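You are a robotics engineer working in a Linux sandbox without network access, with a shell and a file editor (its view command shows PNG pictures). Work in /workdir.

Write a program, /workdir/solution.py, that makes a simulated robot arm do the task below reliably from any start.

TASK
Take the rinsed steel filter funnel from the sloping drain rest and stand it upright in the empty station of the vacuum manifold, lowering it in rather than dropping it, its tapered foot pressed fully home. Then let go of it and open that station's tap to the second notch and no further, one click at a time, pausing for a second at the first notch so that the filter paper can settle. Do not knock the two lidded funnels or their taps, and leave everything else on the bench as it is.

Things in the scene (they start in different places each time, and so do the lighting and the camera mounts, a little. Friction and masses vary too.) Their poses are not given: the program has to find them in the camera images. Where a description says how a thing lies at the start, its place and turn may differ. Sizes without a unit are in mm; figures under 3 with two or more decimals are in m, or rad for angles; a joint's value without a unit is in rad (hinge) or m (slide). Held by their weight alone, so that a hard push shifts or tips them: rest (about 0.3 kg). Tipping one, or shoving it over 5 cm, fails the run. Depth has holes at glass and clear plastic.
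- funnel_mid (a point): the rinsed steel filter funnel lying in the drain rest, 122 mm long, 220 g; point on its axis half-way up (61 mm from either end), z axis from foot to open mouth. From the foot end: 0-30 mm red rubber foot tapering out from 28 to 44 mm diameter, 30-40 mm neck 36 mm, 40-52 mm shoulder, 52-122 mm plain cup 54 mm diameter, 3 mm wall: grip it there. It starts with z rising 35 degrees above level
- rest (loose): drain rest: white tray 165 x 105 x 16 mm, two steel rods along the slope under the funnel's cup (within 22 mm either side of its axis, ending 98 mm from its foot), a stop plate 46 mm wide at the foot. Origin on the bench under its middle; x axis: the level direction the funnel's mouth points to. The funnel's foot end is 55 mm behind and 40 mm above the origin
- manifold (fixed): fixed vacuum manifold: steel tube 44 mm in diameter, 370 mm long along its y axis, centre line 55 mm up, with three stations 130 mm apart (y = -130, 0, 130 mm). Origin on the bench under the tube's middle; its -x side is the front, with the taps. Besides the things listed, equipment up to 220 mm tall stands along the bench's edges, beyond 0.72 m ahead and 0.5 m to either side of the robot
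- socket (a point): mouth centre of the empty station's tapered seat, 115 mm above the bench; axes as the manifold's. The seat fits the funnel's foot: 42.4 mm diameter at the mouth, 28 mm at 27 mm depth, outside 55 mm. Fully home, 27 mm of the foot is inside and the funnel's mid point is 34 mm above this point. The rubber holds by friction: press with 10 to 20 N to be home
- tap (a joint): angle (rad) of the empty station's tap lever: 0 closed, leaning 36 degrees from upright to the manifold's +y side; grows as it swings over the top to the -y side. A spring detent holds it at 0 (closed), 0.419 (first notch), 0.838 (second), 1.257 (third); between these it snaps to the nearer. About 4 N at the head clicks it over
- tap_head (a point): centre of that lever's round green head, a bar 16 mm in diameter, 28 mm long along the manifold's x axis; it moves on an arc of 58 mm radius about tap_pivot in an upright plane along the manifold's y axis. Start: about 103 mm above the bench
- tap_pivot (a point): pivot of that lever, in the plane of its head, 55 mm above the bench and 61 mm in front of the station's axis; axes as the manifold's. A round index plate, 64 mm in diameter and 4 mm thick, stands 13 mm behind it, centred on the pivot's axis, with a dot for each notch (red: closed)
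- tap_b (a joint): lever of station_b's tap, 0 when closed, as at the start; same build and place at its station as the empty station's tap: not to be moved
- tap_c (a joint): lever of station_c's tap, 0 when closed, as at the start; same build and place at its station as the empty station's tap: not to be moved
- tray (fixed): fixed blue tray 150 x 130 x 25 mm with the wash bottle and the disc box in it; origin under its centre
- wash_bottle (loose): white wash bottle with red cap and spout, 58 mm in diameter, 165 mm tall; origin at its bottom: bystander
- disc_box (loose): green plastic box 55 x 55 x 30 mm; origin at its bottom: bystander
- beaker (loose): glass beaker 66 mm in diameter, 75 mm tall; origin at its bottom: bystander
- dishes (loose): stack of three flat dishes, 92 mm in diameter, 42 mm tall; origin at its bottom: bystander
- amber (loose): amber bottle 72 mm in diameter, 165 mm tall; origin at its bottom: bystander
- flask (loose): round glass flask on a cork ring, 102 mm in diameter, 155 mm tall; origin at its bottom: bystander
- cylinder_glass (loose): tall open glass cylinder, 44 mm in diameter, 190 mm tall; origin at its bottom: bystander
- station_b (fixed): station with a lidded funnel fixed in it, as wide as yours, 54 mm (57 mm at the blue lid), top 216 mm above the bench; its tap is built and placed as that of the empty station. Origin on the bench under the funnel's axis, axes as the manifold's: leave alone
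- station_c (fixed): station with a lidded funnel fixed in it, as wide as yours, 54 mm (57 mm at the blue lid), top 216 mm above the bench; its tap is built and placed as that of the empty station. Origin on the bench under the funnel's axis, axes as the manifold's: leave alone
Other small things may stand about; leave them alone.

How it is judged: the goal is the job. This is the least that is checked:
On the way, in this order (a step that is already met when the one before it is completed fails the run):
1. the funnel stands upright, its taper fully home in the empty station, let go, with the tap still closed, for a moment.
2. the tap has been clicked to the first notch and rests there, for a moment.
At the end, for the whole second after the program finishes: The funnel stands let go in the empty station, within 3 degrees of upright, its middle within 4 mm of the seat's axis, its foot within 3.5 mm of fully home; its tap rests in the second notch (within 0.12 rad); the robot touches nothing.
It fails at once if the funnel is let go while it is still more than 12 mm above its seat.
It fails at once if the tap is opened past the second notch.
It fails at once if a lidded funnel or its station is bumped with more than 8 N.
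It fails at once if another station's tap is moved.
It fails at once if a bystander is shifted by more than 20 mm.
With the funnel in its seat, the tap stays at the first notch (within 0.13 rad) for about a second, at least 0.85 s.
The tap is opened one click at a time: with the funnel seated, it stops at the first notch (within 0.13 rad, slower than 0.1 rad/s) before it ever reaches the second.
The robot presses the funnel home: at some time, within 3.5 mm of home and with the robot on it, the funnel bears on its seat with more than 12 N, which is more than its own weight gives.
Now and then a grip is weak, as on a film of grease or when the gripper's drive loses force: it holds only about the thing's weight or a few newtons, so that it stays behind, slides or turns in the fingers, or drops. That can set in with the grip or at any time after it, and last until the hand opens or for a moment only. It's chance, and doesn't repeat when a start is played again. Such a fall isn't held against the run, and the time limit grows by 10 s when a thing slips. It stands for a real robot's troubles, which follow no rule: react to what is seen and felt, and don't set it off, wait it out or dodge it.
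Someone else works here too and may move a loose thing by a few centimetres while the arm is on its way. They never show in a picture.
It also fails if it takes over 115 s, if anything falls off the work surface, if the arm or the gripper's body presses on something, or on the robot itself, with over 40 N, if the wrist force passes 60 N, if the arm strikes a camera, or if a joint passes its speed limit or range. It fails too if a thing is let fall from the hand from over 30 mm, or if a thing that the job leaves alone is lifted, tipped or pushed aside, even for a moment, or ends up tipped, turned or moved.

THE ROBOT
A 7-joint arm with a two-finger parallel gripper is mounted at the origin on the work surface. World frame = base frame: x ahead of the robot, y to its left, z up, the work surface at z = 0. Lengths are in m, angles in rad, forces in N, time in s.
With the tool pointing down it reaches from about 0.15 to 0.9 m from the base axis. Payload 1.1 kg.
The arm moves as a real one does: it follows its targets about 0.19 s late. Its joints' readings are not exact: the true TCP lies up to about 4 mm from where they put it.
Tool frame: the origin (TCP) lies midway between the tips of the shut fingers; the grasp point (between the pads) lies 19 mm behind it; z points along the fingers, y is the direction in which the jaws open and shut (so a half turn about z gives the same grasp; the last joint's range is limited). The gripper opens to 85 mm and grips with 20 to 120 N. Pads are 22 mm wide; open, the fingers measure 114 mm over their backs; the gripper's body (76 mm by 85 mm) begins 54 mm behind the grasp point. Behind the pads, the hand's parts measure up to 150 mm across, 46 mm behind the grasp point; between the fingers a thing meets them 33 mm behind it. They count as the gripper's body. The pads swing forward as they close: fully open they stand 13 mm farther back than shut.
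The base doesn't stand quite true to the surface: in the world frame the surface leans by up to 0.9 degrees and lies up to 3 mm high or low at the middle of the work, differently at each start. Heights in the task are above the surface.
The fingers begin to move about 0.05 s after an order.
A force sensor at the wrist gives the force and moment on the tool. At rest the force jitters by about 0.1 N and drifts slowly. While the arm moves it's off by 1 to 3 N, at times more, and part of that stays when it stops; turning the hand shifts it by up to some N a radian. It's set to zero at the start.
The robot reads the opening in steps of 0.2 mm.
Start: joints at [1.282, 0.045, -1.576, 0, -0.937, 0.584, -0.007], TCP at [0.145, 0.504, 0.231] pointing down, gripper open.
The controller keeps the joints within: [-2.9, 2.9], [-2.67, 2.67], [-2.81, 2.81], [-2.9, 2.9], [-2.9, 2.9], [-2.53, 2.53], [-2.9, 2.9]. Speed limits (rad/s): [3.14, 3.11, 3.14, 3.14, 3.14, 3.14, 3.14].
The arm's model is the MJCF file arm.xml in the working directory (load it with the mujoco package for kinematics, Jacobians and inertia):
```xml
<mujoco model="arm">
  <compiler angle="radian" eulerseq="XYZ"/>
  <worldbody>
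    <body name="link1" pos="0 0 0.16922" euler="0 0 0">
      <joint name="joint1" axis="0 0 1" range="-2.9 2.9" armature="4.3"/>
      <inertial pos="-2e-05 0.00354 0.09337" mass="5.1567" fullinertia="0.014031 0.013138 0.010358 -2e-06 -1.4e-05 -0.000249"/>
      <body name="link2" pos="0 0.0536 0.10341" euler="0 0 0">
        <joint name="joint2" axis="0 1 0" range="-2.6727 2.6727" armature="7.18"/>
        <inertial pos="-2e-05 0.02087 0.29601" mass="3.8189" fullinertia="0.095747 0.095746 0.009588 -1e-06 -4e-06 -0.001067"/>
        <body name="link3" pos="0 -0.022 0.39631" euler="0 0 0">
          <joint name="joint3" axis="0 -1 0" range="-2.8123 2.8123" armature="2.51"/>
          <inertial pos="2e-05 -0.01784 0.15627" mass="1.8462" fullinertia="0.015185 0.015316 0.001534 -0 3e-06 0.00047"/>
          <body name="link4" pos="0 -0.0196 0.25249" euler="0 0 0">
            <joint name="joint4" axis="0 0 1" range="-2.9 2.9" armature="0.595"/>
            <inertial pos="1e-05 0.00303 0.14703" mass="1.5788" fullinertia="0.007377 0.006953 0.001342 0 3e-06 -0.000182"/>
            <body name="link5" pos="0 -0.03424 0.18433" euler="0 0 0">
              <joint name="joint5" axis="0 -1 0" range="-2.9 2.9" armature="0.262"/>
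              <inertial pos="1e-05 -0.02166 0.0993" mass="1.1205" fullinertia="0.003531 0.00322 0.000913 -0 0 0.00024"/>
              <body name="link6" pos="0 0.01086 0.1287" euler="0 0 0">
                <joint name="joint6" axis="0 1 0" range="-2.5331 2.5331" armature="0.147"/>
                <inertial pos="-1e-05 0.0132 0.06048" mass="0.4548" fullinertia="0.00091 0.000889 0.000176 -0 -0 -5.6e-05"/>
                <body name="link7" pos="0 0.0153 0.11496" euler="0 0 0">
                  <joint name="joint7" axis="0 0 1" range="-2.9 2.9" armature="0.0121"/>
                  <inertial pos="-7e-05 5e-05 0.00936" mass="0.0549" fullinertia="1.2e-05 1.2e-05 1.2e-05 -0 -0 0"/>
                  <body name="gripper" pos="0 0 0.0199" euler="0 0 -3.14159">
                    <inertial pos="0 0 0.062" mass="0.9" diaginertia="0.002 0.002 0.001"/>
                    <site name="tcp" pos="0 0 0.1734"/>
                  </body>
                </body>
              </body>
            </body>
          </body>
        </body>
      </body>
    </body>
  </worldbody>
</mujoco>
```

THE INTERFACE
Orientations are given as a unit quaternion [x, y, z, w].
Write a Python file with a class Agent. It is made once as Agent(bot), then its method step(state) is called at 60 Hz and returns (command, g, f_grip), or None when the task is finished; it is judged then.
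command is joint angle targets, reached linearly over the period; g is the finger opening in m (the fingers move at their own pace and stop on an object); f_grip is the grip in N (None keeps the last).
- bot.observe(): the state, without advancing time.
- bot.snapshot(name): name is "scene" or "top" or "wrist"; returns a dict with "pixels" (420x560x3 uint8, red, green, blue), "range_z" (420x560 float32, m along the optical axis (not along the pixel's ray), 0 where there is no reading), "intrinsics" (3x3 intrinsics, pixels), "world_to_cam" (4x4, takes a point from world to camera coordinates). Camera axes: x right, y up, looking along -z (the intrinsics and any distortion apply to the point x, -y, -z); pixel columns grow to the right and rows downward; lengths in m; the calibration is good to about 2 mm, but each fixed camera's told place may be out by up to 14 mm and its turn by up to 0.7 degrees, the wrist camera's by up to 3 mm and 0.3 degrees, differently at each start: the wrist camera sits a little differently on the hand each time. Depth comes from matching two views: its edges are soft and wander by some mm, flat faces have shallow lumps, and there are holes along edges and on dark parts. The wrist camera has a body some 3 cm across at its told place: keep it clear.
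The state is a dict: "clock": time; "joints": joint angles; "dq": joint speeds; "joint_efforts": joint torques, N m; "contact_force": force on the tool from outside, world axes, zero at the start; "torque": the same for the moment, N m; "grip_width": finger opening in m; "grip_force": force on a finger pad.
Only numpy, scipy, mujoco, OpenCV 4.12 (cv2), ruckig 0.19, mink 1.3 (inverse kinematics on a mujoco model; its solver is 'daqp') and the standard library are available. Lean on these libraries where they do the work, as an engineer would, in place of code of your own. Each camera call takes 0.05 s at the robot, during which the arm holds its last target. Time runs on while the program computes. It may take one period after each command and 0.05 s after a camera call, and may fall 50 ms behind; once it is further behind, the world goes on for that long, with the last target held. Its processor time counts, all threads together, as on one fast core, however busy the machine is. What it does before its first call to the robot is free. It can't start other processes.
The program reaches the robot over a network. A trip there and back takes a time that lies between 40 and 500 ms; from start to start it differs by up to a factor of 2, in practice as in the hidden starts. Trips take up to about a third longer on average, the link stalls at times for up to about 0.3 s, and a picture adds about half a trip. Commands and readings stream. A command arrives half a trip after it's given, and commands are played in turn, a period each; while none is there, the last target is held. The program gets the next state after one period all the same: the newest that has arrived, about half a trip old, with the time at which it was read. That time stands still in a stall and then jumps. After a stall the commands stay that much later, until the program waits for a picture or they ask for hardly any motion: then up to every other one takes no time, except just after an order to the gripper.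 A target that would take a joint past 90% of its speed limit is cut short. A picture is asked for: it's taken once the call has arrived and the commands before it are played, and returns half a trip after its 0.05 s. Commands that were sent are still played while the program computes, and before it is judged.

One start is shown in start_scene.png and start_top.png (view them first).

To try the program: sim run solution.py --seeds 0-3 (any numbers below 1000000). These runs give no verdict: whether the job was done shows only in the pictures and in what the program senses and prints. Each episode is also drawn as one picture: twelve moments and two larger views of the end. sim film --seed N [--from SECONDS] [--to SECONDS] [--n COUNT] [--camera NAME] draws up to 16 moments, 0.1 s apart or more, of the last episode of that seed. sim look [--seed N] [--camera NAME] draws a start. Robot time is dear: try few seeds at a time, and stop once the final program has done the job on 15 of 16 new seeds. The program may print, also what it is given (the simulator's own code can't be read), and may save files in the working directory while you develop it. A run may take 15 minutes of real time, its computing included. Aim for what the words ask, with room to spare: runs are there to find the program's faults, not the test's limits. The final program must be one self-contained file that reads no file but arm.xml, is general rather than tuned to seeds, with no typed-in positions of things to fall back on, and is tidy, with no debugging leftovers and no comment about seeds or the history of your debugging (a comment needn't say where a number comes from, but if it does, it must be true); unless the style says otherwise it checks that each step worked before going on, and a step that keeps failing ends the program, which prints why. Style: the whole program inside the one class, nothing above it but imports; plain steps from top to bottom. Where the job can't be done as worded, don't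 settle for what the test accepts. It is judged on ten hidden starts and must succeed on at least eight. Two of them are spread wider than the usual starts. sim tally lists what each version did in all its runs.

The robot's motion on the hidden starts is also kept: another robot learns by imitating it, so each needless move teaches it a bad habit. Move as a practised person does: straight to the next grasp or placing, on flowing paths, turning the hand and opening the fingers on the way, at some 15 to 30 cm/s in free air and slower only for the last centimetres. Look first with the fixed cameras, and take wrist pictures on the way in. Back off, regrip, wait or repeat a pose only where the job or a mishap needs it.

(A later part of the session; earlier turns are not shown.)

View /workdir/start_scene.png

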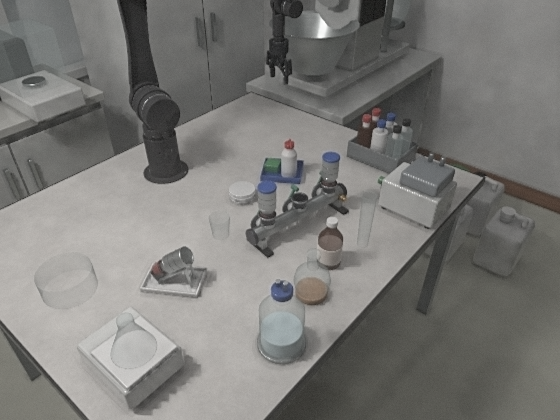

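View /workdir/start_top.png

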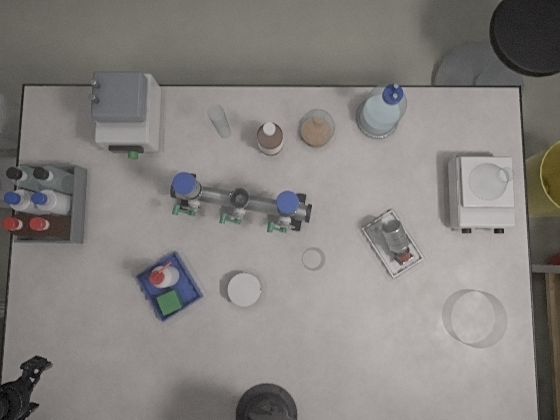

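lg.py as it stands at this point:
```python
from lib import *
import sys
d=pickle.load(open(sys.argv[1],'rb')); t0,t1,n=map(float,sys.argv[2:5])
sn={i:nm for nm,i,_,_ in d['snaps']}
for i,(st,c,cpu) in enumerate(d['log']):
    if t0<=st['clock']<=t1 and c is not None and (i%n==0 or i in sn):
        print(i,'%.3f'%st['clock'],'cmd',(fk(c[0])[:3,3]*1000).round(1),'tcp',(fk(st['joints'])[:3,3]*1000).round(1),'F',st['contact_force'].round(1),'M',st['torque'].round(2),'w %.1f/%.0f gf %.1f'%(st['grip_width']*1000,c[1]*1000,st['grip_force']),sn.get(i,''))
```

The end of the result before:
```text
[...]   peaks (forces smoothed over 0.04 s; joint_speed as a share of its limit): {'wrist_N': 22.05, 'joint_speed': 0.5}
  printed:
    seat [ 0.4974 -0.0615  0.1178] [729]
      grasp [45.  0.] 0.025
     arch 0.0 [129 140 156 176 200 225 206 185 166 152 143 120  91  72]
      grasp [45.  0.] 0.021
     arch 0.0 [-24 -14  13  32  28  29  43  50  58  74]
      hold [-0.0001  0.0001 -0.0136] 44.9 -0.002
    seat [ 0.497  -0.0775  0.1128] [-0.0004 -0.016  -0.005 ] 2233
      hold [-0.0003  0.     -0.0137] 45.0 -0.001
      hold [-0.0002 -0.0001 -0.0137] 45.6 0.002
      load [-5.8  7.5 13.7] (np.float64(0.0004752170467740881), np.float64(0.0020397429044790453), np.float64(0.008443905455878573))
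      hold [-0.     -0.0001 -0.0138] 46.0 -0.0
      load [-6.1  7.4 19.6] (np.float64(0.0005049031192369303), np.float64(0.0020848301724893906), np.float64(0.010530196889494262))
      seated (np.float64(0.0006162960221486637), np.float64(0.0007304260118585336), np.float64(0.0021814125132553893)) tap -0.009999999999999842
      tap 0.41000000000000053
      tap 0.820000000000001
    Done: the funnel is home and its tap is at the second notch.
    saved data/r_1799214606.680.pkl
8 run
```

```bash
cd /workdir; python lg.py data/r_1799214562.114.pkl 4 14 5 | cut -c1-150; python lg.py data/r_1799214599.522.pkl 10.5 20 5 | cut -c1-150
```

```text
150 4.017 cmd [537.2 358.7 126.2] tcp [541.8 360.2 159.5] F [-0.  -2.5 -0.3] M [-0.05 -0.1  -0.01] w 85.1/85 gf 0.0 
155 4.100 cmd [535.2 358.5 113.8] tcp [541.9 360.1 159.3] F [-0.4 -2.7 -0.3] M [-0.06 -0.09 -0.01] w 85.1/85 gf 0.0 
160 4.200 cmd [533.2 358.3 102.1] tcp [542.3 360.3 159. ] F [-0.4 -3.1 -0. ] M [-0.06 -0.08 -0.01] w 85.1/85 gf 0.0 
165 4.300 cmd [531.7 358.2  93.4] tcp [543.9 361.2 157. ] F [-0.3 -2.5  0.6] M [-0.04 -0.1  -0.02] w 85.1/85 gf 0.0 
170 4.383 cmd [531.  358.1  89.3] tcp [543.5 361.2 150.3] F [ 0.8 -2.5  0.2] M [-0.05 -0.09 -0.02] w 85.1/85 gf 0.0 
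175 4.450 cmd [530.9 358.1  88.5] tcp [541.9 360.7 141.7] F [ 0.8 -1.7 -0.7] M [-0.06 -0.1  -0.02] w 85.1/85 gf 0.0 
180 4.533 cmd [530.9 358.1  88.5] tcp [539.5 360.  129.3] F [-0.5 -2.5 -0.2] M [-0.06 -0.1  -0.01] w 85.1/0 gf 0.0 
185 4.642 cmd [530.9 358.1  88.5] tcp [536. 359. 113.] F [-0.8 -2.5 -1.2] M [-0.05 -0.1  -0.02] w 85.1/0 gf 0.0 
190 4.708 cmd [530.9 358.1  88.5] tcp [534.1 358.5 104.2] F [ 0.3 -3.2  0.1] M [-0.06 -0.09 -0.02] w 85.1/0 gf 0.0 
195 4.783 cmd [530.9 358.1  88.5] tcp [532.5 357.9  96.5] F [-0.3 -1.9 -1. ] M [-0.05 -0.1  -0.03] w 85.1/0 gf 0.0 
200 4.875 cmd [530.9 358.1  88.5] tcp [531.5 357.5  91.3] F [-0.6 -2.7 -1. ] M [-0.04 -0.1   0.  ] w 81.5/0 gf 0.0 
205 4.958 cmd [530.9 358.1  88.5] tcp [531.4 357.5  89.8] F [-0.2 -2.7  0. ] M [-0.06 -0.1  -0.01] w 70.4/0 gf 0.0 
210 5.033 cmd [530.9 358.1  88.5] tcp [531.6 357.6  89.5] F [-0.1 -2.6 -0.1] M [-0.05 -0.11 -0.01] w 59.8/0 gf 0.0 
215 5.142 cmd [530.9 358.1  88.6] tcp [531.8 357.9  89.6] F [ 1.2 -3.9 12.5] M [-0.33  0.06  0.06] w 53.9/0 gf 26.5 
220 5.208 cmd [530.9 358.1  90.5] tcp [531.8 357.9  89.6] F [ 0.9 -3.9 11.6] M [-0.33  0.07  0.03] w 53.9/0 gf 26.4 
225 5.308 cmd [530.9 357.8  96.6] tcp [531.7 357.8  89.3] F [-0.  -2.6  1.8] M [-0.04 -0.09 -0.04] w 53.9/0 gf 26.4 
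230 5.392 cmd [530.9 356.2 107.5] tcp [531.7 357.8  89.3] F [ 0.  -2.5  2. ] M [-0.01 -0.07 -0.02] w 53.9/0 gf 26.4 
235 5.475 cmd [531.  351.7 122.7] tcp [531.7 357.8  89.3] F [-0.  -2.3  1.9] M [-0.   -0.07 -0.04] w 53.9/0 gf 26.4 
240 5.550 cmd [531.3 342.4 140.8] tcp [531.7 357.8  89.3] F [ 0.1 -2.4  2.1] M [-0.   -0.08 -0.03] w 53.9/0 gf 26.4 
245 5.625 cmd [531.7 328.2 158.9] tcp [531.6 357.8  89.3] F [ 1.5 -1.8  1.7] M [ 0.13 -0.32 -0.07] w 53.9/0 gf 26.4 
250 5.708 cmd [532.2 310.9 174.5] tcp [530.9 357.4  89.3] F [ 1.7 -1.7  1. ] M [ 0.17 -0.35 -0.07] w 53.9/0 gf 26.4 
255 5.808 cmd [532.7 291.8 187.9] tcp [527.9 355.7  92.7] F [-0.9 -2.8 -2.5] M [ 0.02 -0.14 -0.03] w 53.9/0 gf 26.5 
260 5.883 cmd [533.3 271.4 199.1] tcp [526.8 354.6 102.2] F [-0.4 -2.3 -2.7] M [-0.03 -0.23 -0.03] w 53.9/0 gf 27.0 
265 5.942 cmd [533.8 250.1 208.7] tcp [527.6 352.8 113. ] F [-1.2 -2.5 -4.3] M [ 0.02 -0.22 -0.03] w 53.9/0 gf 27.0 
270 6.025 cmd [534.4 228.2 216.8] tcp [529.4 347.  131.6] F [ 0.1 -1.6 -2.9] M [ 0.03 -0.25 -0.02] w 53.9/0 gf 27.0 
275 6.133 cmd [535.1 205.9 223.6] tcp [532.3 332.6 157. ] F [-0.4 -2.  -1.6] M [ 0.01 -0.21 -0.02] w 53.9/0 gf 27.0 
280 6.192 cmd [535.7 183.3 229.3] tcp [533.4 321.6 168.6] F [ 0.2 -2.2 -1.5] M [-0.02 -0.16 -0.03] w 53.9/0 gf 27.0 
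285 6.308 cmd [536.3 160.4 233.9] tcp [534.3 296.  188.4] F [-0.5 -2.8 -1.3] M [-0.06 -0.08 -0.02] w 53.9/0 gf 27.0 
290 6.392 cmd [537.  137.4 237.5] tcp [534.3 275.7 200.3] F [ 0.7 -2.3 -1.4] M [-0.07 -0.03 -0.02] w 53.9/0 gf 27.0 
295 6.467 cmd [537.6 114.3 240.2] tcp [533.5 256.1 209.2] F [-0.5 -1.4 -1.2] M [-0.1   0.11 -0.03] w 53.9/0 gf 27.0 
300 6.550 cmd [538.2  92.8 242. ] tcp [534.  234.3 217.8] F [-1.3 -2.2 -1.6] M [-0.1   0.16 -0.02] w 53.9/0 gf 27.0 
305 6.625 cmd [538.7  75.5 242.8] tcp [534.4 214.2 224.3] F [ 0.5 -4.3  0.4] M [-0.12  0.24 -0.03] w 53.9/0 gf 27.0 
310 6.717 cmd [539.   63.  243.2] tcp [534.8 189.2 230.8] F [-2.7 -3.9 -1.8] M [-0.13  0.35 -0.03] w 53.9/0 gf 27.0 
315 6.792 cmd [539.2  55.3 243.3] tcp [535.1 168.5 235. ] F [-1.8 -4.2 -0.9] M [-0.1   0.41 -0.03] w 53.9/0 gf 27.0 
320 6.875 cmd [539.3  52.3 243.3] tcp [535.4 145.4 238.6] F [-1.3 -4.  -1.6] M [-0.11  0.47 -0.04] w 53.9/0 gf 27.0 
325 6.933 cmd [539.3  51.9 243.3] tcp [535.5 129.4 240.5] F [-2.5 -3.4 -1.6] M [-0.1   0.51 -0.04] w 53.9/0 gf 27.0 
326 6.950 cmd [539.3  51.9 243.3] tcp [535.5 124.9 241. ] F [-2.7 -2.5 -1.2] M [-0.13  0.52 -0.05] w 53.9/0 gf 27.0 wrist
330 7.717 cmd [539.6  51.6 243.3] tcp [539.2  52.6 243.1] F [-1.6 -2.5 -1.3] M [-0.04  0.58 -0.04] w 53.9/0 gf 27.0 
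335 7.817 cmd [541.8  49.  243.5] tcp [539.2  52.4 243.2] F [-1.6 -2.2 -1.2] M [-0.02  0.58 -0.03] w 53.9/0 gf 27.0 
340 7.883 cmd [547.   42.9 244.1] tcp [539.2  52.2 243.2] F [-1.9 -2.4 -1. ] M [-0.03  0.59 -0.04] w 53.9/0 gf 27.0 
345 7.958 cmd [555.6  33.3 244.9] tcp [539.2  52.1 243.2] F [-1.8 -2.4 -1.1] M [-0.04  0.58 -0.03] w 53.9/0 gf 27.0 
350 8.042 cmd [567.8  20.6 245.9] tcp [539.3  52.  243.2] F [-1.6 -2.6 -1.2] M [-0.03  0.57 -0.03] w 53.9/0 gf 27.0 
355 8.117 cmd [582.6   6.5 246.7] tcp [539.4  51.8 243.3] F [-2.  -2.3 -1.4] M [-0.    0.58 -0.03] w 53.9/0 gf 27.0 
360 8.208 cmd [598.6  -6.8 246.9] tcp [540.3  50.2 243.8] F [-2.3 -2.1 -1.4] M [-0.    0.61 -0.01] w 53.9/0 gf 27.0 
365 8.300 cmd [615.5 -18.6 245.3] tcp [543.1  46.1 243.7] F [-2.6 -2.3 -1.9] M [ 0.01  0.65 -0.02] w 53.9/0 gf 27.0 
370 8.400 cmd [631.5 -27.1 240.1] tcp [551.2  37.1 244.7] F [-2.3 -2.4 -2. ] M [-0.02  0.58 -0.03] w 53.9/0 gf 27.0 
375 8.475 cmd [641.4 -30.6 230.4] tcp [558.6  29.1 245.5] F [-2.9 -1.6 -1.5] M [ 0.    0.61 -0.01] w 53.9/0 gf 27.0 
380 8.558 cmd [644.7 -31.3 221.3] tcp [568.3  19.2 245.7] F [-2.  -1.2 -1.8] M [ 0.02  0.64 -0.02] w 53.9/0 gf 27.0 
385 8.633 cmd [645.  -31.3 216.4] tcp [579.8   8.4 245.8] F [-1.1 -2.6 -0.8] M [ 0.02  0.65 -0.03] w 53.9/0 gf 27.0 
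390 8.733 cmd [645.  -31.2 215.3] tcp [597.8  -6.5 245.6] F [-2.5 -4.  -1.2] M [-0.    0.64 -0.06] w 53.9/0 gf 27.0 
395 8.800 cmd [645.  -31.2 215.3] tcp [610.4 -15.6 244. ] F [-2.6 -4.1 -0.5] M [-0.    0.6  -0.06] w 53.9/0 gf 27.0 
399 8.867 cmd [645.  -31.2 215.3] tcp [622.4 -22.9 240.5] F [-0.8 -3.1 -1.1] M [-0.02  0.56 -0.07] w 53.9/0 gf 27.0 wrist
400 9.417 cmd [645.  -31.2 215.2] tcp [645.5 -31.  217.2] F [-2.6 -2.8 -1.6] M [ 0.05  0.65 -0.04] w 53.9/0 gf 27.0 
405 9.483 cmd [645.  -31.2 214. ] tcp [645.3 -31.  216.7] F [-2.4 -3.  -1.1] M [ 0.04  0.66 -0.04] w 53.9/0 gf 27.0 
410 9.558 cmd [645.  -31.2 210.8] tcp [645.2 -31.  216.3] F [-2.2 -2.6 -1.1] M [ 0.04  0.67 -0.05] w 53.9/0 gf 27.0 
415 9.625 cmd [645.  -31.2 207.5] tcp [645.1 -31.  216. ] F [-2.5 -2.6 -1.1] M [ 0.04  0.67 -0.04] w 53.9/0 gf 27.0 
420 9.708 cmd [645.  -31.2 204.2] tcp [645.1 -31.  215.7] F [-2.4 -2.5 -1.3] M [ 0.04  0.66 -0.05] w 53.9/0 gf 27.1 
425 9.800 cmd [645.  -31.2 200.8] tcp [645.1 -31.  215.4] F [-2.4 -2.9 -1.2] M [ 0.04  0.65 -0.05] w 53.9/0 gf 27.1 
430 9.900 cmd [645.  -31.1 197.5] tcp [645.2 -30.9 214.4] F [-1.9 -3.  -1. ] M [ 0.04  0.64 -0.04] w 53.9/0 gf 27.1 
435 9.983 cmd [645.  -31.1 194.2] tcp [645.2 -31.  212. ] F [-1.6 -2.7 -1.4] M [ 0.05  0.66 -0.04] w 53.9/0 gf 27.1 
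440 10.050 cmd [645.  -31.1 190.8] tcp [645.  -31.  209.6] F [-2.  -2.6 -1.5] M [ 0.04  0.65 -0.03] w 53.9/0 gf 27.1 
445 10.083 cmd [645.  -31.  187.5] tcp [645.  -31.  208.3] F [-1.8 -2.7 -1.8] M [ 0.04  0.66 -0.05] w 53.9/0 gf 27.1 
450 10.200 cmd [645.  -31.  184.2] tcp [644.9 -30.8 203.7] F [-2.5 -2.9 -1.7] M [ 0.04  0.67 -0.04] w 53.9/0 gf 27.1 
455 10.325 cmd [645.  -31.  180.9] tcp [645.  -30.8 198.8] F [-2.5 -2.6 -1.6] M [ 0.04  0.66 -0.04] w 53.9/0 gf 27.1 
460 10.417 cmd [645.  -30.9 177.5] tcp [645.  -30.9 195.2] F [-2.6 -2.8 -0.7] M [ 0.03  0.65 -0.04] w 53.9/0 gf 27.1 
465 10.500 cmd [645.  -30.9 174.4] tcp [645.  -31.  191.9] F [-2.1 -3.1 -1. ] M [ 0.03  0.66 -0.03] w 53.9/0 gf 27.1 
470 10.583 cmd [645.  -30.9 173.3] tcp [644.9 -31.1 189. ] F [-2.3 -2.6 -0.7] M [ 0.04  0.66 -0.04] w 53.9/0 gf 27.1 
475 10.650 cmd [645.  -30.9 173.3] tcp [645.  -31.2 186.8] F [-2.5 -2.3 -0.4] M [ 0.05  0.64 -0.05] w 53.9/0 gf 27.1 
480 10.717 cmd [645.  -30.9 173.3] tcp [645.1 -31.3 184.3] F [-2.8 -2.4 -0.9] M [ 0.04  0.66 -0.04] w 53.9/0 gf 27.1 
485 10.825 cmd [645.  -30.9 173.3] tcp [645.  -31.4 180.6] F [-2.1 -1.3 -0.2] M [0.31 0.54 0.12] w 53.9/0 gf 27.1 
490 10.917 cmd [645.  -30.9 173.3] tcp [645.8 -31.1 178.3] F [-1.9  1.5  0.6] M [0.82 0.37 0.44] w 53.9/0 gf 27.2 
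491 10.933 cmd [645.  -30.9 173.3] tcp [645.9 -31.1 178. ] F [-1.9  2.   1.3] M [0.93 0.32 0.5 ] w 53.9/0 gf 27.3 wrist
495 11.367 cmd [644.7 -30.6 173.1] tcp [647.  -31.  176.7] F [-9.2  4.4 10.5] M [1.29 0.41 0.73] w 53.9/0 gf 28.1 
500 11.367 cmd [643.6 -29.4 172.4] tcp [647.  -31.  176.7] F [-9.2  4.4 10.5] M [1.29 0.41 0.73] w 53.9/0 gf 28.1 
505 11.658 cmd [643.1 -28.8 172.1] tcp [647.  -31.  176.7] F [-9.1  4.4 10.8] M [1.28 0.4  0.74] w 53.9/0 gf 28.2 
510 11.742 cmd [643.1 -28.8 172.1] tcp [647.  -31.  176.7] F [-9.4  4.4 10.5] M [1.27 0.4  0.72] w 53.9/0 gf 28.2 
515 11.792 cmd [643.1 -28.8 172.1] tcp [647.  -31.  176.7] F [-8.9  4.3 10.6] M [1.27 0.41 0.73] w 53.9/0 gf 28.2 
520 11.883 cmd [643.1 -28.8 172.1] tcp [647.1 -31.  176.7] F [-9.8  3.8 11.5] M [1.1  0.37 0.6 ] w 53.9/0 gf 28.2 
525 11.925 cmd [643.1 -28.8 172.1] tcp [647.2 -31.  176.7] F [-10.3   2.9  13.8] M [0.95 0.28 0.52] w 53.9/0 gf 28.4 
526 12.008 cmd [643.1 -28.8 172.1] tcp [647.5 -30.8 176.6] F [-14.    0.8  19.9] M [0.43 0.09 0.16] w 53.9/85 gf 28.8 wrist
530 12.575 cmd [643.1 -28.8 172.1] tcp [647.8 -30.7 176.5] F [-15.8  -1.8  23.2] M [-0.01 -0.06 -0.13] w 53.9/85 gf 29.1 
535 12.667 cmd [643.1 -28.8 172.1] tcp [647.8 -30.7 176.5] F [-15.6  -1.8  23.1] M [ 0.   -0.06 -0.14] w 53.9/85 gf 29.1 
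540 12.733 cmd [642.3 -28.7 172.3] tcp [647.8 -30.7 176.5] F [-15.9  -1.7  23. ] M [-0.01 -0.06 -0.13] w 53.9/85 gf 29.1 
545 12.817 cmd [638.2 -28.2 173.4] tcp [647.7 -30.6 176.2] F [-0.1 -2.4  2.8] M [ 0.03  0.25 -0.03] w 55.4/85 gf 0.0 
550 12.900 cmd [629.5 -27.  175.6] tcp [645.6 -30.7 173.5] F [-2.3 -2.3  1.2] M [ 0.02  0.43 -0.04] w 66.9/85 gf 0.0 
555 13.000 cmd [616.2 -24.5 178.5] tcp [644.4 -30.4 171.9] F [-2.  -2.7  0.7] M [ 0.01  0.45 -0.05] w 80.5/85 gf 0.0 
560 13.067 cmd [599.1 -20.  180.7] tcp [644.2 -30.  171.7] F [-2.2 -3.   0.6] M [ 0.02  0.43 -0.03] w 84.9/85 gf 0.0 
565 13.158 cmd [581.4 -13.  180.6] tcp [643.5 -29.5 171.2] F [-1.9 -2.9  0.5] M [ 0.02  0.4  -0.04] w 85.1/85 gf 0.0 
570 13.242 cmd [566.6  -4.4 177.5] tcp [640.3 -29.1 171.2] F [-1.8 -2.6  0.3] M [ 0.01  0.43 -0.03] w 85.1/85 gf 0.0 
575 13.325 cmd [557.2   3.6 173. ] tcp [634.5 -28.2 172.8] F [-0.6 -3.9 -0.6] M [ 0.01  0.41 -0.05] w 85.1/85 gf 0.0 
580 13.400 cmd [552.2   9.1 169.3] tcp [626.1 -26.8 175.3] F [-2.4 -4.2 -0. ] M [-0.01  0.41 -0.05] w 85.1/85 gf 0.0 
585 13.450 cmd [550.4  11.5 167.4] tcp [618.5 -24.9 176.9] F [-0.5 -3.6  0.5] M [-0.02  0.4  -0.06] w 85.1/85 gf 0.0 
590 13.533 cmd [550.1  11.9 167.2] tcp [603.1 -20.  178.5] F [-2.3 -4.2 -0.5] M [-0.01  0.42 -0.06] w 85.1/85 gf 0.0 
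592 13.550 cmd [550.1  11.9 167.1] tcp [599.8 -18.9 178.7] F [-2.5 -4.3 -0.5] M [-0.01  0.43 -0.06] w 85.1/26 gf 0.0 wrist
460 10.508 cmd [635.1  50.5 175.1] tcp [635.1  50.3 191.5] F [ 0.8  1.5 -2.3] M [ 0.05  0.8  -0.07] w 53.9/0 gf 26.9 
465 10.592 cmd [635.1  50.5 175.1] tcp [635.1  50.4 188.2] F [ 1.4  1.5 -2.4] M [ 0.02  0.8  -0.08] w 53.9/0 gf 26.9 
470 10.675 cmd [635.1  50.5 175.1] tcp [635.1  50.5 184.9] F [ 1.2  1.4 -2.1] M [ 0.04  0.81 -0.08] w 53.9/0 gf 26.9 
475 10.775 cmd [635.1  50.5 175.1] tcp [635.3  50.5 181. ] F [ 2.1  1.2 -2.2] M [ 0.01  0.61 -0.08] w 53.9/0 gf 26.9 
476 10.792 cmd [635.1  50.5 175.1] tcp [635.3  50.6 180.4] F [ 1.9  0.7 -2.1] M [ 0.01  0.55 -0.08] w 53.9/0 gf 26.9 wrist
480 11.283 cmd [634.7  50.4 174.9] tcp [636.9  50.6 178.7] F [-5.5 -0.  10.6] M [-0.46  0.09 -0.32] w 53.9/0 gf 27.9 
485 11.433 cmd [633.6  50.1 174.2] tcp [636.9  50.6 178.7] F [-5.3  0.1 10.8] M [-0.44  0.07 -0.31] w 53.9/0 gf 27.9 
490 11.517 cmd [633.3  50.  174. ] tcp [636.9  50.6 178.7] F [-5.4  0.2 10.9] M [-0.46  0.07 -0.3 ] w 53.9/0 gf 27.9 
495 11.608 cmd [633.3  50.  174. ] tcp [636.9  50.6 178.7] F [-5.5  0.2 10.6] M [-0.45  0.09 -0.31] w 53.9/0 gf 27.9 
500 11.692 cmd [633.3  50.  174. ] tcp [637.   50.6 178.7] F [-5.5 -0.2 10.9] M [-0.49  0.06 -0.33] w 53.9/0 gf 27.9 
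505 11.775 cmd [633.3  50.  174. ] tcp [637.   50.7 178.6] F [-6.6 -2.1 14.6] M [-0.87 -0.29 -0.66] w 53.9/0 gf 28.2 
509 11.783 cmd [633.3  50.  174. ] tcp [637.   50.7 178.6] F [-6.8 -2.2 15.3] M [-0.94 -0.33 -0.72] w 53.9/85 gf 28.2 wrist
510 12.433 cmd [633.3  50.  174. ] tcp [637.2  51.  178.5] F [-7.8 -6.4 23.2] M [-1.7  -1.13 -1.38] w 53.9/85 gf 28.7 
515 12.492 cmd [633.3  50.  174. ] tcp [637.2  51.  178.5] F [-7.7 -6.  23.2] M [-1.7  -1.14 -1.38] w 53.9/85 gf 28.7 
520 12.575 cmd [633.2  50.  174. ] tcp [637.2  51.  178.5] F [-7.9 -5.9 23. ] M [-1.69 -1.13 -1.37] w 53.9/85 gf 28.7 
525 12.683 cmd [631.4  50.3 174.5] tcp [637.2  51.  178.5] F [-7.7 -6.1 23.1] M [-1.69 -1.14 -1.37] w 53.9/85 gf 28.7 
530 12.767 cmd [625.6  51.2 176.1] tcp [636.6  51.3 177.2] F [1.5 1.4 1.9] M [-0.03  0.41 -0.11] w 59.8/85 gf 0.0 
535 12.833 cmd [615.1  53.1 178.6] tcp [635.1  51.  174.9] F [ 0.7  1.4 -0.4] M [-0.01  0.55 -0.08] w 69.2/85 gf 0.0 
540 12.875 cmd [600.   56.8 181.2] tcp [634.5  51.  174.1] F [1.1 1.8 0.1] M [-0.02  0.52 -0.08] w 74.8/85 gf 0.0 
545 13.008 cmd [582.3  63.  182.5] tcp [633.7  50.9 173.3] F [ 1.2  1.7 -0.1] M [-0.01  0.49 -0.07] w 85.1/85 gf 0.0 
550 13.075 cmd [565.3  71.6 180.9] tcp [633.2  50.8 172.8] F [ 1.5  1.8 -0.1] M [-0.    0.49 -0.08] w 85.1/85 gf 0.0 
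555 13.158 cmd [552.6  81.1 176.8] tcp [631.4  51.  173.1] F [ 1.4  1.4 -0.5] M [-0.01  0.5  -0.07] w 85.1/85 gf 0.0 
560 13.250 cmd [545.   88.8 172.1] tcp [626.5  51.6 174.8] F [ 2.6  0.5 -0.1] M [-0.03  0.48 -0.07] w 85.1/85 gf 0.0 
565 13.333 cmd [541.3  93.6 168.9] tcp [617.7  53.  177. ] F [ 2.7  2.2 -0.9] M [-0.02  0.47 -0.07] w 85.1/85 gf 0.0 
570 13.417 cmd [540.1  95.3 167.6] tcp [604.6  55.7 179.3] F [ 1.3  1.6 -1.1] M [-0.01  0.49 -0.09] w 85.1/85 gf 0.0 
575 13.517 cmd [540.   95.5 167.5] tcp [585.   60.9 179.6] F [ 1.1 -0.1 -0.8] M [-0.01  0.5  -0.08] w 85.1/26 gf 0.0 wrist
580 14.142 cmd [540.3  95.4 166.7] tcp [540.1  94.9 168.3] F [1.4 1.4 0. ] M [-0.01  0.42 -0.06] w 85.1/26 gf 0.0 
585 14.225 cmd [542.   95.2 162.9] tcp [540.1  95.1 168.4] F [ 1.4  1.5 -0.1] M [-0.02  0.42 -0.05] w 85.1/26 gf 0.0 
590 14.308 cmd [545.2  94.7 155.2] tcp [540.1  95.2 168.2] F [1.  1.4 0. ] M [-0.03  0.41 -0.06] w 85.1/26 gf 0.0 
595 14.383 cmd [549.1  94.1 146.1] tcp [540.   95.3 167.9] F [ 1.2  1.7 -0.1] M [-0.03  0.42 -0.06] w 82.6/26 gf 0.0 
600 14.467 cmd [553.1  93.6 136.9] tcp [540.   95.3 167.6] F [1.2 1.7 0.4] M [-0.03  0.42 -0.05] w 71.7/26 gf 0.0 
605 14.533 cmd [557.   93.  127.8] tcp [539.9  95.2 166.8] F [1.3 1.8 0.3] M [-0.02  0.4  -0.06] w 62.3/26 gf 0.0 
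610 14.617 cmd [560.9  92.4 118.6] tcp [539.9  95.5 164.2] F [0.7 1.5 0.7] M [-0.04  0.42 -0.06] w 50.0/26 gf 0.0 
615 14.700 cmd [564.8  91.8 109.5] tcp [543.3  97.  160.9] F [ 1.   2.4 -0.4] M [ 0.    0.41 -0.05] w 37.0/26 gf 0.0 
620 14.758 cmd [568.1  91.4 102. ] tcp [545.6  97.  158.1] F [ 1.4  1.6 -0.2] M [ 0.01  0.4  -0.05] w 27.8/26 gf 0.0 
625 14.850 cmd [569.6  91.1  98.3] tcp [547.8  96.1 152.5] F [0.4 1.6 0.5] M [-0.01  0.42 -0.05] w 25.9/26 gf 0.0 
630 14.933 cmd [569.9  91.1  97.6] tcp [550.7  95.3 145.4] F [0.8 1.6 0.1] M [-0.02  0.41 -0.05] w 25.9/26 gf 0.0 
635 15.058 cmd [569.9  91.1  97.6] tcp [555.7  93.6 131.9] F [ 0.8  0.9 -0.8] M [-0.02  0.42 -0.04] w 25.9/26 gf 0.0 
640 15.125 cmd [569.9  91.1  97.6] tcp [558.6  92.8 124.3] F [-0.   2.2 -0. ] M [-0.04  0.4  -0.06] w 25.9/26 gf 0.0 
645 15.225 cmd [569.9  90.7  97.9] tcp [563.   91.9 113.4] F [ 1.4  1.9 -0.9] M [-0.02  0.41 -0.06] w 25.9/26 gf 0.0 
650 15.300 cmd [569.6  88.8  99.7] tcp [565.7  91.3 106.3] F [ 1.5  1.6 -1. ] M [-0.01  0.42 -0.06] w 25.9/26 gf 0.0 
655 15.383 cmd [569.3  86.3 101.8] tcp [567.6  90.8 100.9] F [ 1.4  1.7 -1. ] M [-0.04  0.44 -0.05] w 25.9/26 gf 0.0 
660 15.475 cmd [568.9  83.6 103.8] tcp [568.8  90.9  98.5] F [ 1.2  1.9 -0.3] M [-0.04  0.43 -0.06] w 25.9/26 gf 0.0 
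665 15.558 cmd [568.5  80.9 105.6] tcp [569.5  91.1  98.2] F [ 1.1  1.7 -0.2] M [-0.02  0.42 -0.04] w 25.9/26 gf 0.0 
670 15.642 cmd [568.1  78.  107.3] tcp [569.8  90.6  98.3] F [0.8 1.6 0.2] M [-0.01  0.41 -0.06] w 25.9/26 gf 0.0 
675 15.717 cmd [567.7  75.1 108.8] tcp [570.   89.3  98.3] F [ 1.2  1.2 -0.4] M [-0.02  0.41 -0.04] w 25.9/26 gf 0.0 
680 15.808 cmd [567.3  72.  110.1] tcp [570.   87.6  99.3] F [ 0.9  2.9 -1.8] M [0.17 0.51 0.08] w 25.9/26 gf 0.6 
685 15.875 cmd [566.9  69.7 110.9] tcp [569.7  86.1 100.9] F [ 1.4  3.4 -2.8] M [0.3  0.5  0.18] w 25.9/26 gf 1.1 
690 15.917 cmd [566.9  69.3 111. ] tcp [569.5  84.9 102. ] F [ 1.7  4.5 -2.8] M [0.38 0.55 0.22] w 25.9/26 gf 1.4 
695 15.992 cmd [566.9  69.3 111. ] tcp [569.1  82.5 104.2] F [ 1.8  5.  -3.2] M [0.44 0.61 0.28] w 25.9/26 gf 1.5 
700 16.058 cmd [566.9  69.3 111. ] tcp [568.7  80.  106. ] F [ 1.3  3.7 -1.9] M [0.33 0.56 0.18] w 25.9/26 gf 1.2 
705 16.200 cmd [566.9  69.3 111. ] tcp [568.   74.  109.3] F [1.2 1.3 0.1] M [-0.02  0.43 -0.08] w 25.9/26 gf 0.0 
706 16.217 cmd [566.9  69.3 111. ] tcp [567.9  73.4 109.6] F [1.1 1.5 0.6] M [-0.05  0.43 -0.07] w 25.9/26 gf 0.0 wrist
710 16.767 cmd [566.9  69.3 111. ] tcp [566.9  69.4 110.9] F [1.1 1.8 0. ] M [-0.02  0.42 -0.05] w 25.9/26 gf 0.0 
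715 16.842 cmd [566.9  69.3 111. ] tcp [566.9  69.4 111. ] F [ 1.   1.6 -0.2] M [-0.02  0.42 -0.06] w 25.9/26 gf 0.0 
720 16.925 cmd [566.9  69.3 111. ] tcp [566.9  69.4 111. ] F [1.  1.5 0.2] M [-0.02  0.42 -0.04] w 25.9/26 gf 0.0 
725 17.000 cmd [566.9  69.3 111. ] tcp [566.9  69.4 111. ] F [ 0.9  1.7 -0.3] M [-0.03  0.41 -0.05] w 25.9/26 gf 0.0 
730 17.100 cmd [566.9  69.3 111. ] tcp [566.9  69.3 111. ] F [ 1.   1.8 -0.2] M [-0.03  0.42 -0.07] w 25.9/26 gf 0.0 
735 17.192 cmd [566.9  69.3 111. ] tcp [566.9  69.3 111. ] F [ 1.2  1.7 -0.2] M [-0.03  0.42 -0.06] w 25.9/26 gf 0.0 
740 17.275 cmd [566.8  68.9 111.2] tcp [566.9  69.3 111. ] F [ 1.   1.6 -0.1] M [-0.03  0.41 -0.05] w 25.9/26 gf 0.0 
745 17.350 cmd [566.5  66.5 112.1] tcp [566.9  69.3 111. ] F [ 1.1  1.8 -0. ] M [-0.02  0.42 -0.05] w 25.9/26 gf 0.0 
750 17.442 cmd [566.1  63.3 113.2] tcp [566.9  69.3 111. ] F [ 1.1  1.6 -0.3] M [-0.03  0.43 -0.05] w 25.9/26 gf 0.0 
755 17.525 cmd [565.6  60.1 114. ] tcp [566.9  69.3 111. ] F [ 1.1  1.7 -0. ] M [-0.03  0.42 -0.06] w 25.9/26 gf 0.0 
760 17.608 cmd [565.2  56.9 114.5] tcp [566.9  69.3 111. ] F [ 0.9  1.7 -0.3] M [-0.02  0.42 -0.06] w 25.9/26 gf 0.0 
765 17.700 cmd [564.7  53.6 114.9] tcp [566.9  68.7 111.3] F [1.  1.4 0.1] M [-0.01  0.43 -0.05] w 25.9/26 gf 0.0 
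770 17.775 cmd [564.3  50.3 114.9] tcp [566.6  67.4 111.8] F [ 0.4  1.4 -0.3] M [-0.01  0.42 -0.04] w 25.9/26 gf 0.0 
775 17.858 cmd [563.8  47.1 114.8] tcp [566.3  65.3 112.5] F [ 0.4  3.1 -1.6] M [0.21 0.5  0.1 ] w 25.9/26 gf 0.8 
780 17.933 cmd [563.6  45.5 114.6] tcp [566.   63.2 113.1] F [ 1.4  4.4 -1.2] M [0.47 0.56 0.27] w 25.9/26 gf 1.5 
785 17.975 cmd [563.6  45.4 114.6] tcp [565.8  61.9 113.5] F [ 1.5  5.1 -1.4] M [0.56 0.59 0.33] w 25.9/26 gf 1.9 
790 18.025 cmd [563.6  45.4 114.6] tcp [565.6  60.1 113.9] F [ 1.1  6.1 -1.7] M [0.64 0.61 0.4 ] w 25.9/26 gf 2.1 
795 18.200 cmd [563.6  45.4 114.6] tcp [564.5  51.9 115. ] F [0.9 1.5 0. ] M [-0.04  0.41 -0.06] w 25.9/26 gf 0.0 
799 18.242 cmd [563.6  45.4 114.6] tcp [564.2  49.9 115. ] F [1.1 1.9 0.3] M [-0.05  0.41 -0.05] w 25.9/26 gf 0.0 wrist
800 18.783 cmd [563.6  45.4 114.6] tcp [563.3  45.4 114.4] F [1.  1.7 0.1] M [-0.01  0.42 -0.06] w 25.9/26 gf 0.0 
805 18.900 cmd [563.1  45.5 115.8] tcp [563.3  45.4 114.4] F [ 0.8  1.6 -0.1] M [-0.02  0.42 -0.05] w 25.9/26 gf 0.0 
810 18.992 cmd [561.1  45.8 120.6] tcp [563.3  45.4 114.4] F [ 1.   1.7 -0.1] M [-0.02  0.41 -0.05] w 25.9/26 gf 0.0 
815 19.025 cmd [557.1  46.4 129.8] tcp [563.3  45.3 114.4] F [ 1.2  1.5 -0.1] M [-0.02  0.43 -0.05] w 25.9/26 gf 0.0 
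820 19.100 cmd [551.6  47.2 142.7] tcp [563.3  45.2 114.4] F [0.9 1.6 0.1] M [-0.02  0.42 -0.05] w 25.9/26 gf 0.0 
825 19.225 cmd [545.5  48.1 156.8] tcp [563.3  45.2 114.4] F [ 1.1  1.6 -0.1] M [-0.03  0.42 -0.05] w 25.9/26 gf 0.0 
830 19.325 cmd [540.   48.9 169.7] tcp [563.4  45.4 114.9] F [1.2 1.9 0. ] M [-0.03  0.43 -0.06] w 25.9/26 gf 0.0 
835 19.408 cmd [536.1  49.5 178.7] tcp [563.6  46.1 117.2] F [1.9 2.  0.1] M [-0.01  0.41 -0.06] w 25.9/26 gf 0.0 
840 19.492 cmd [534.1  49.8 183.4] tcp [561.   45.5 121.5] F [ 1.3  1.8 -0.5] M [-0.03  0.42 -0.05] w 25.9/26 gf 0.0 
845 19.567 cmd [533.7  49.8 184.5] tcp [556.4  44.7 127.8] F [ 1.   0.7 -0.1] M [-0.04  0.43 -0.05] w 25.9/26 gf 0.0
```

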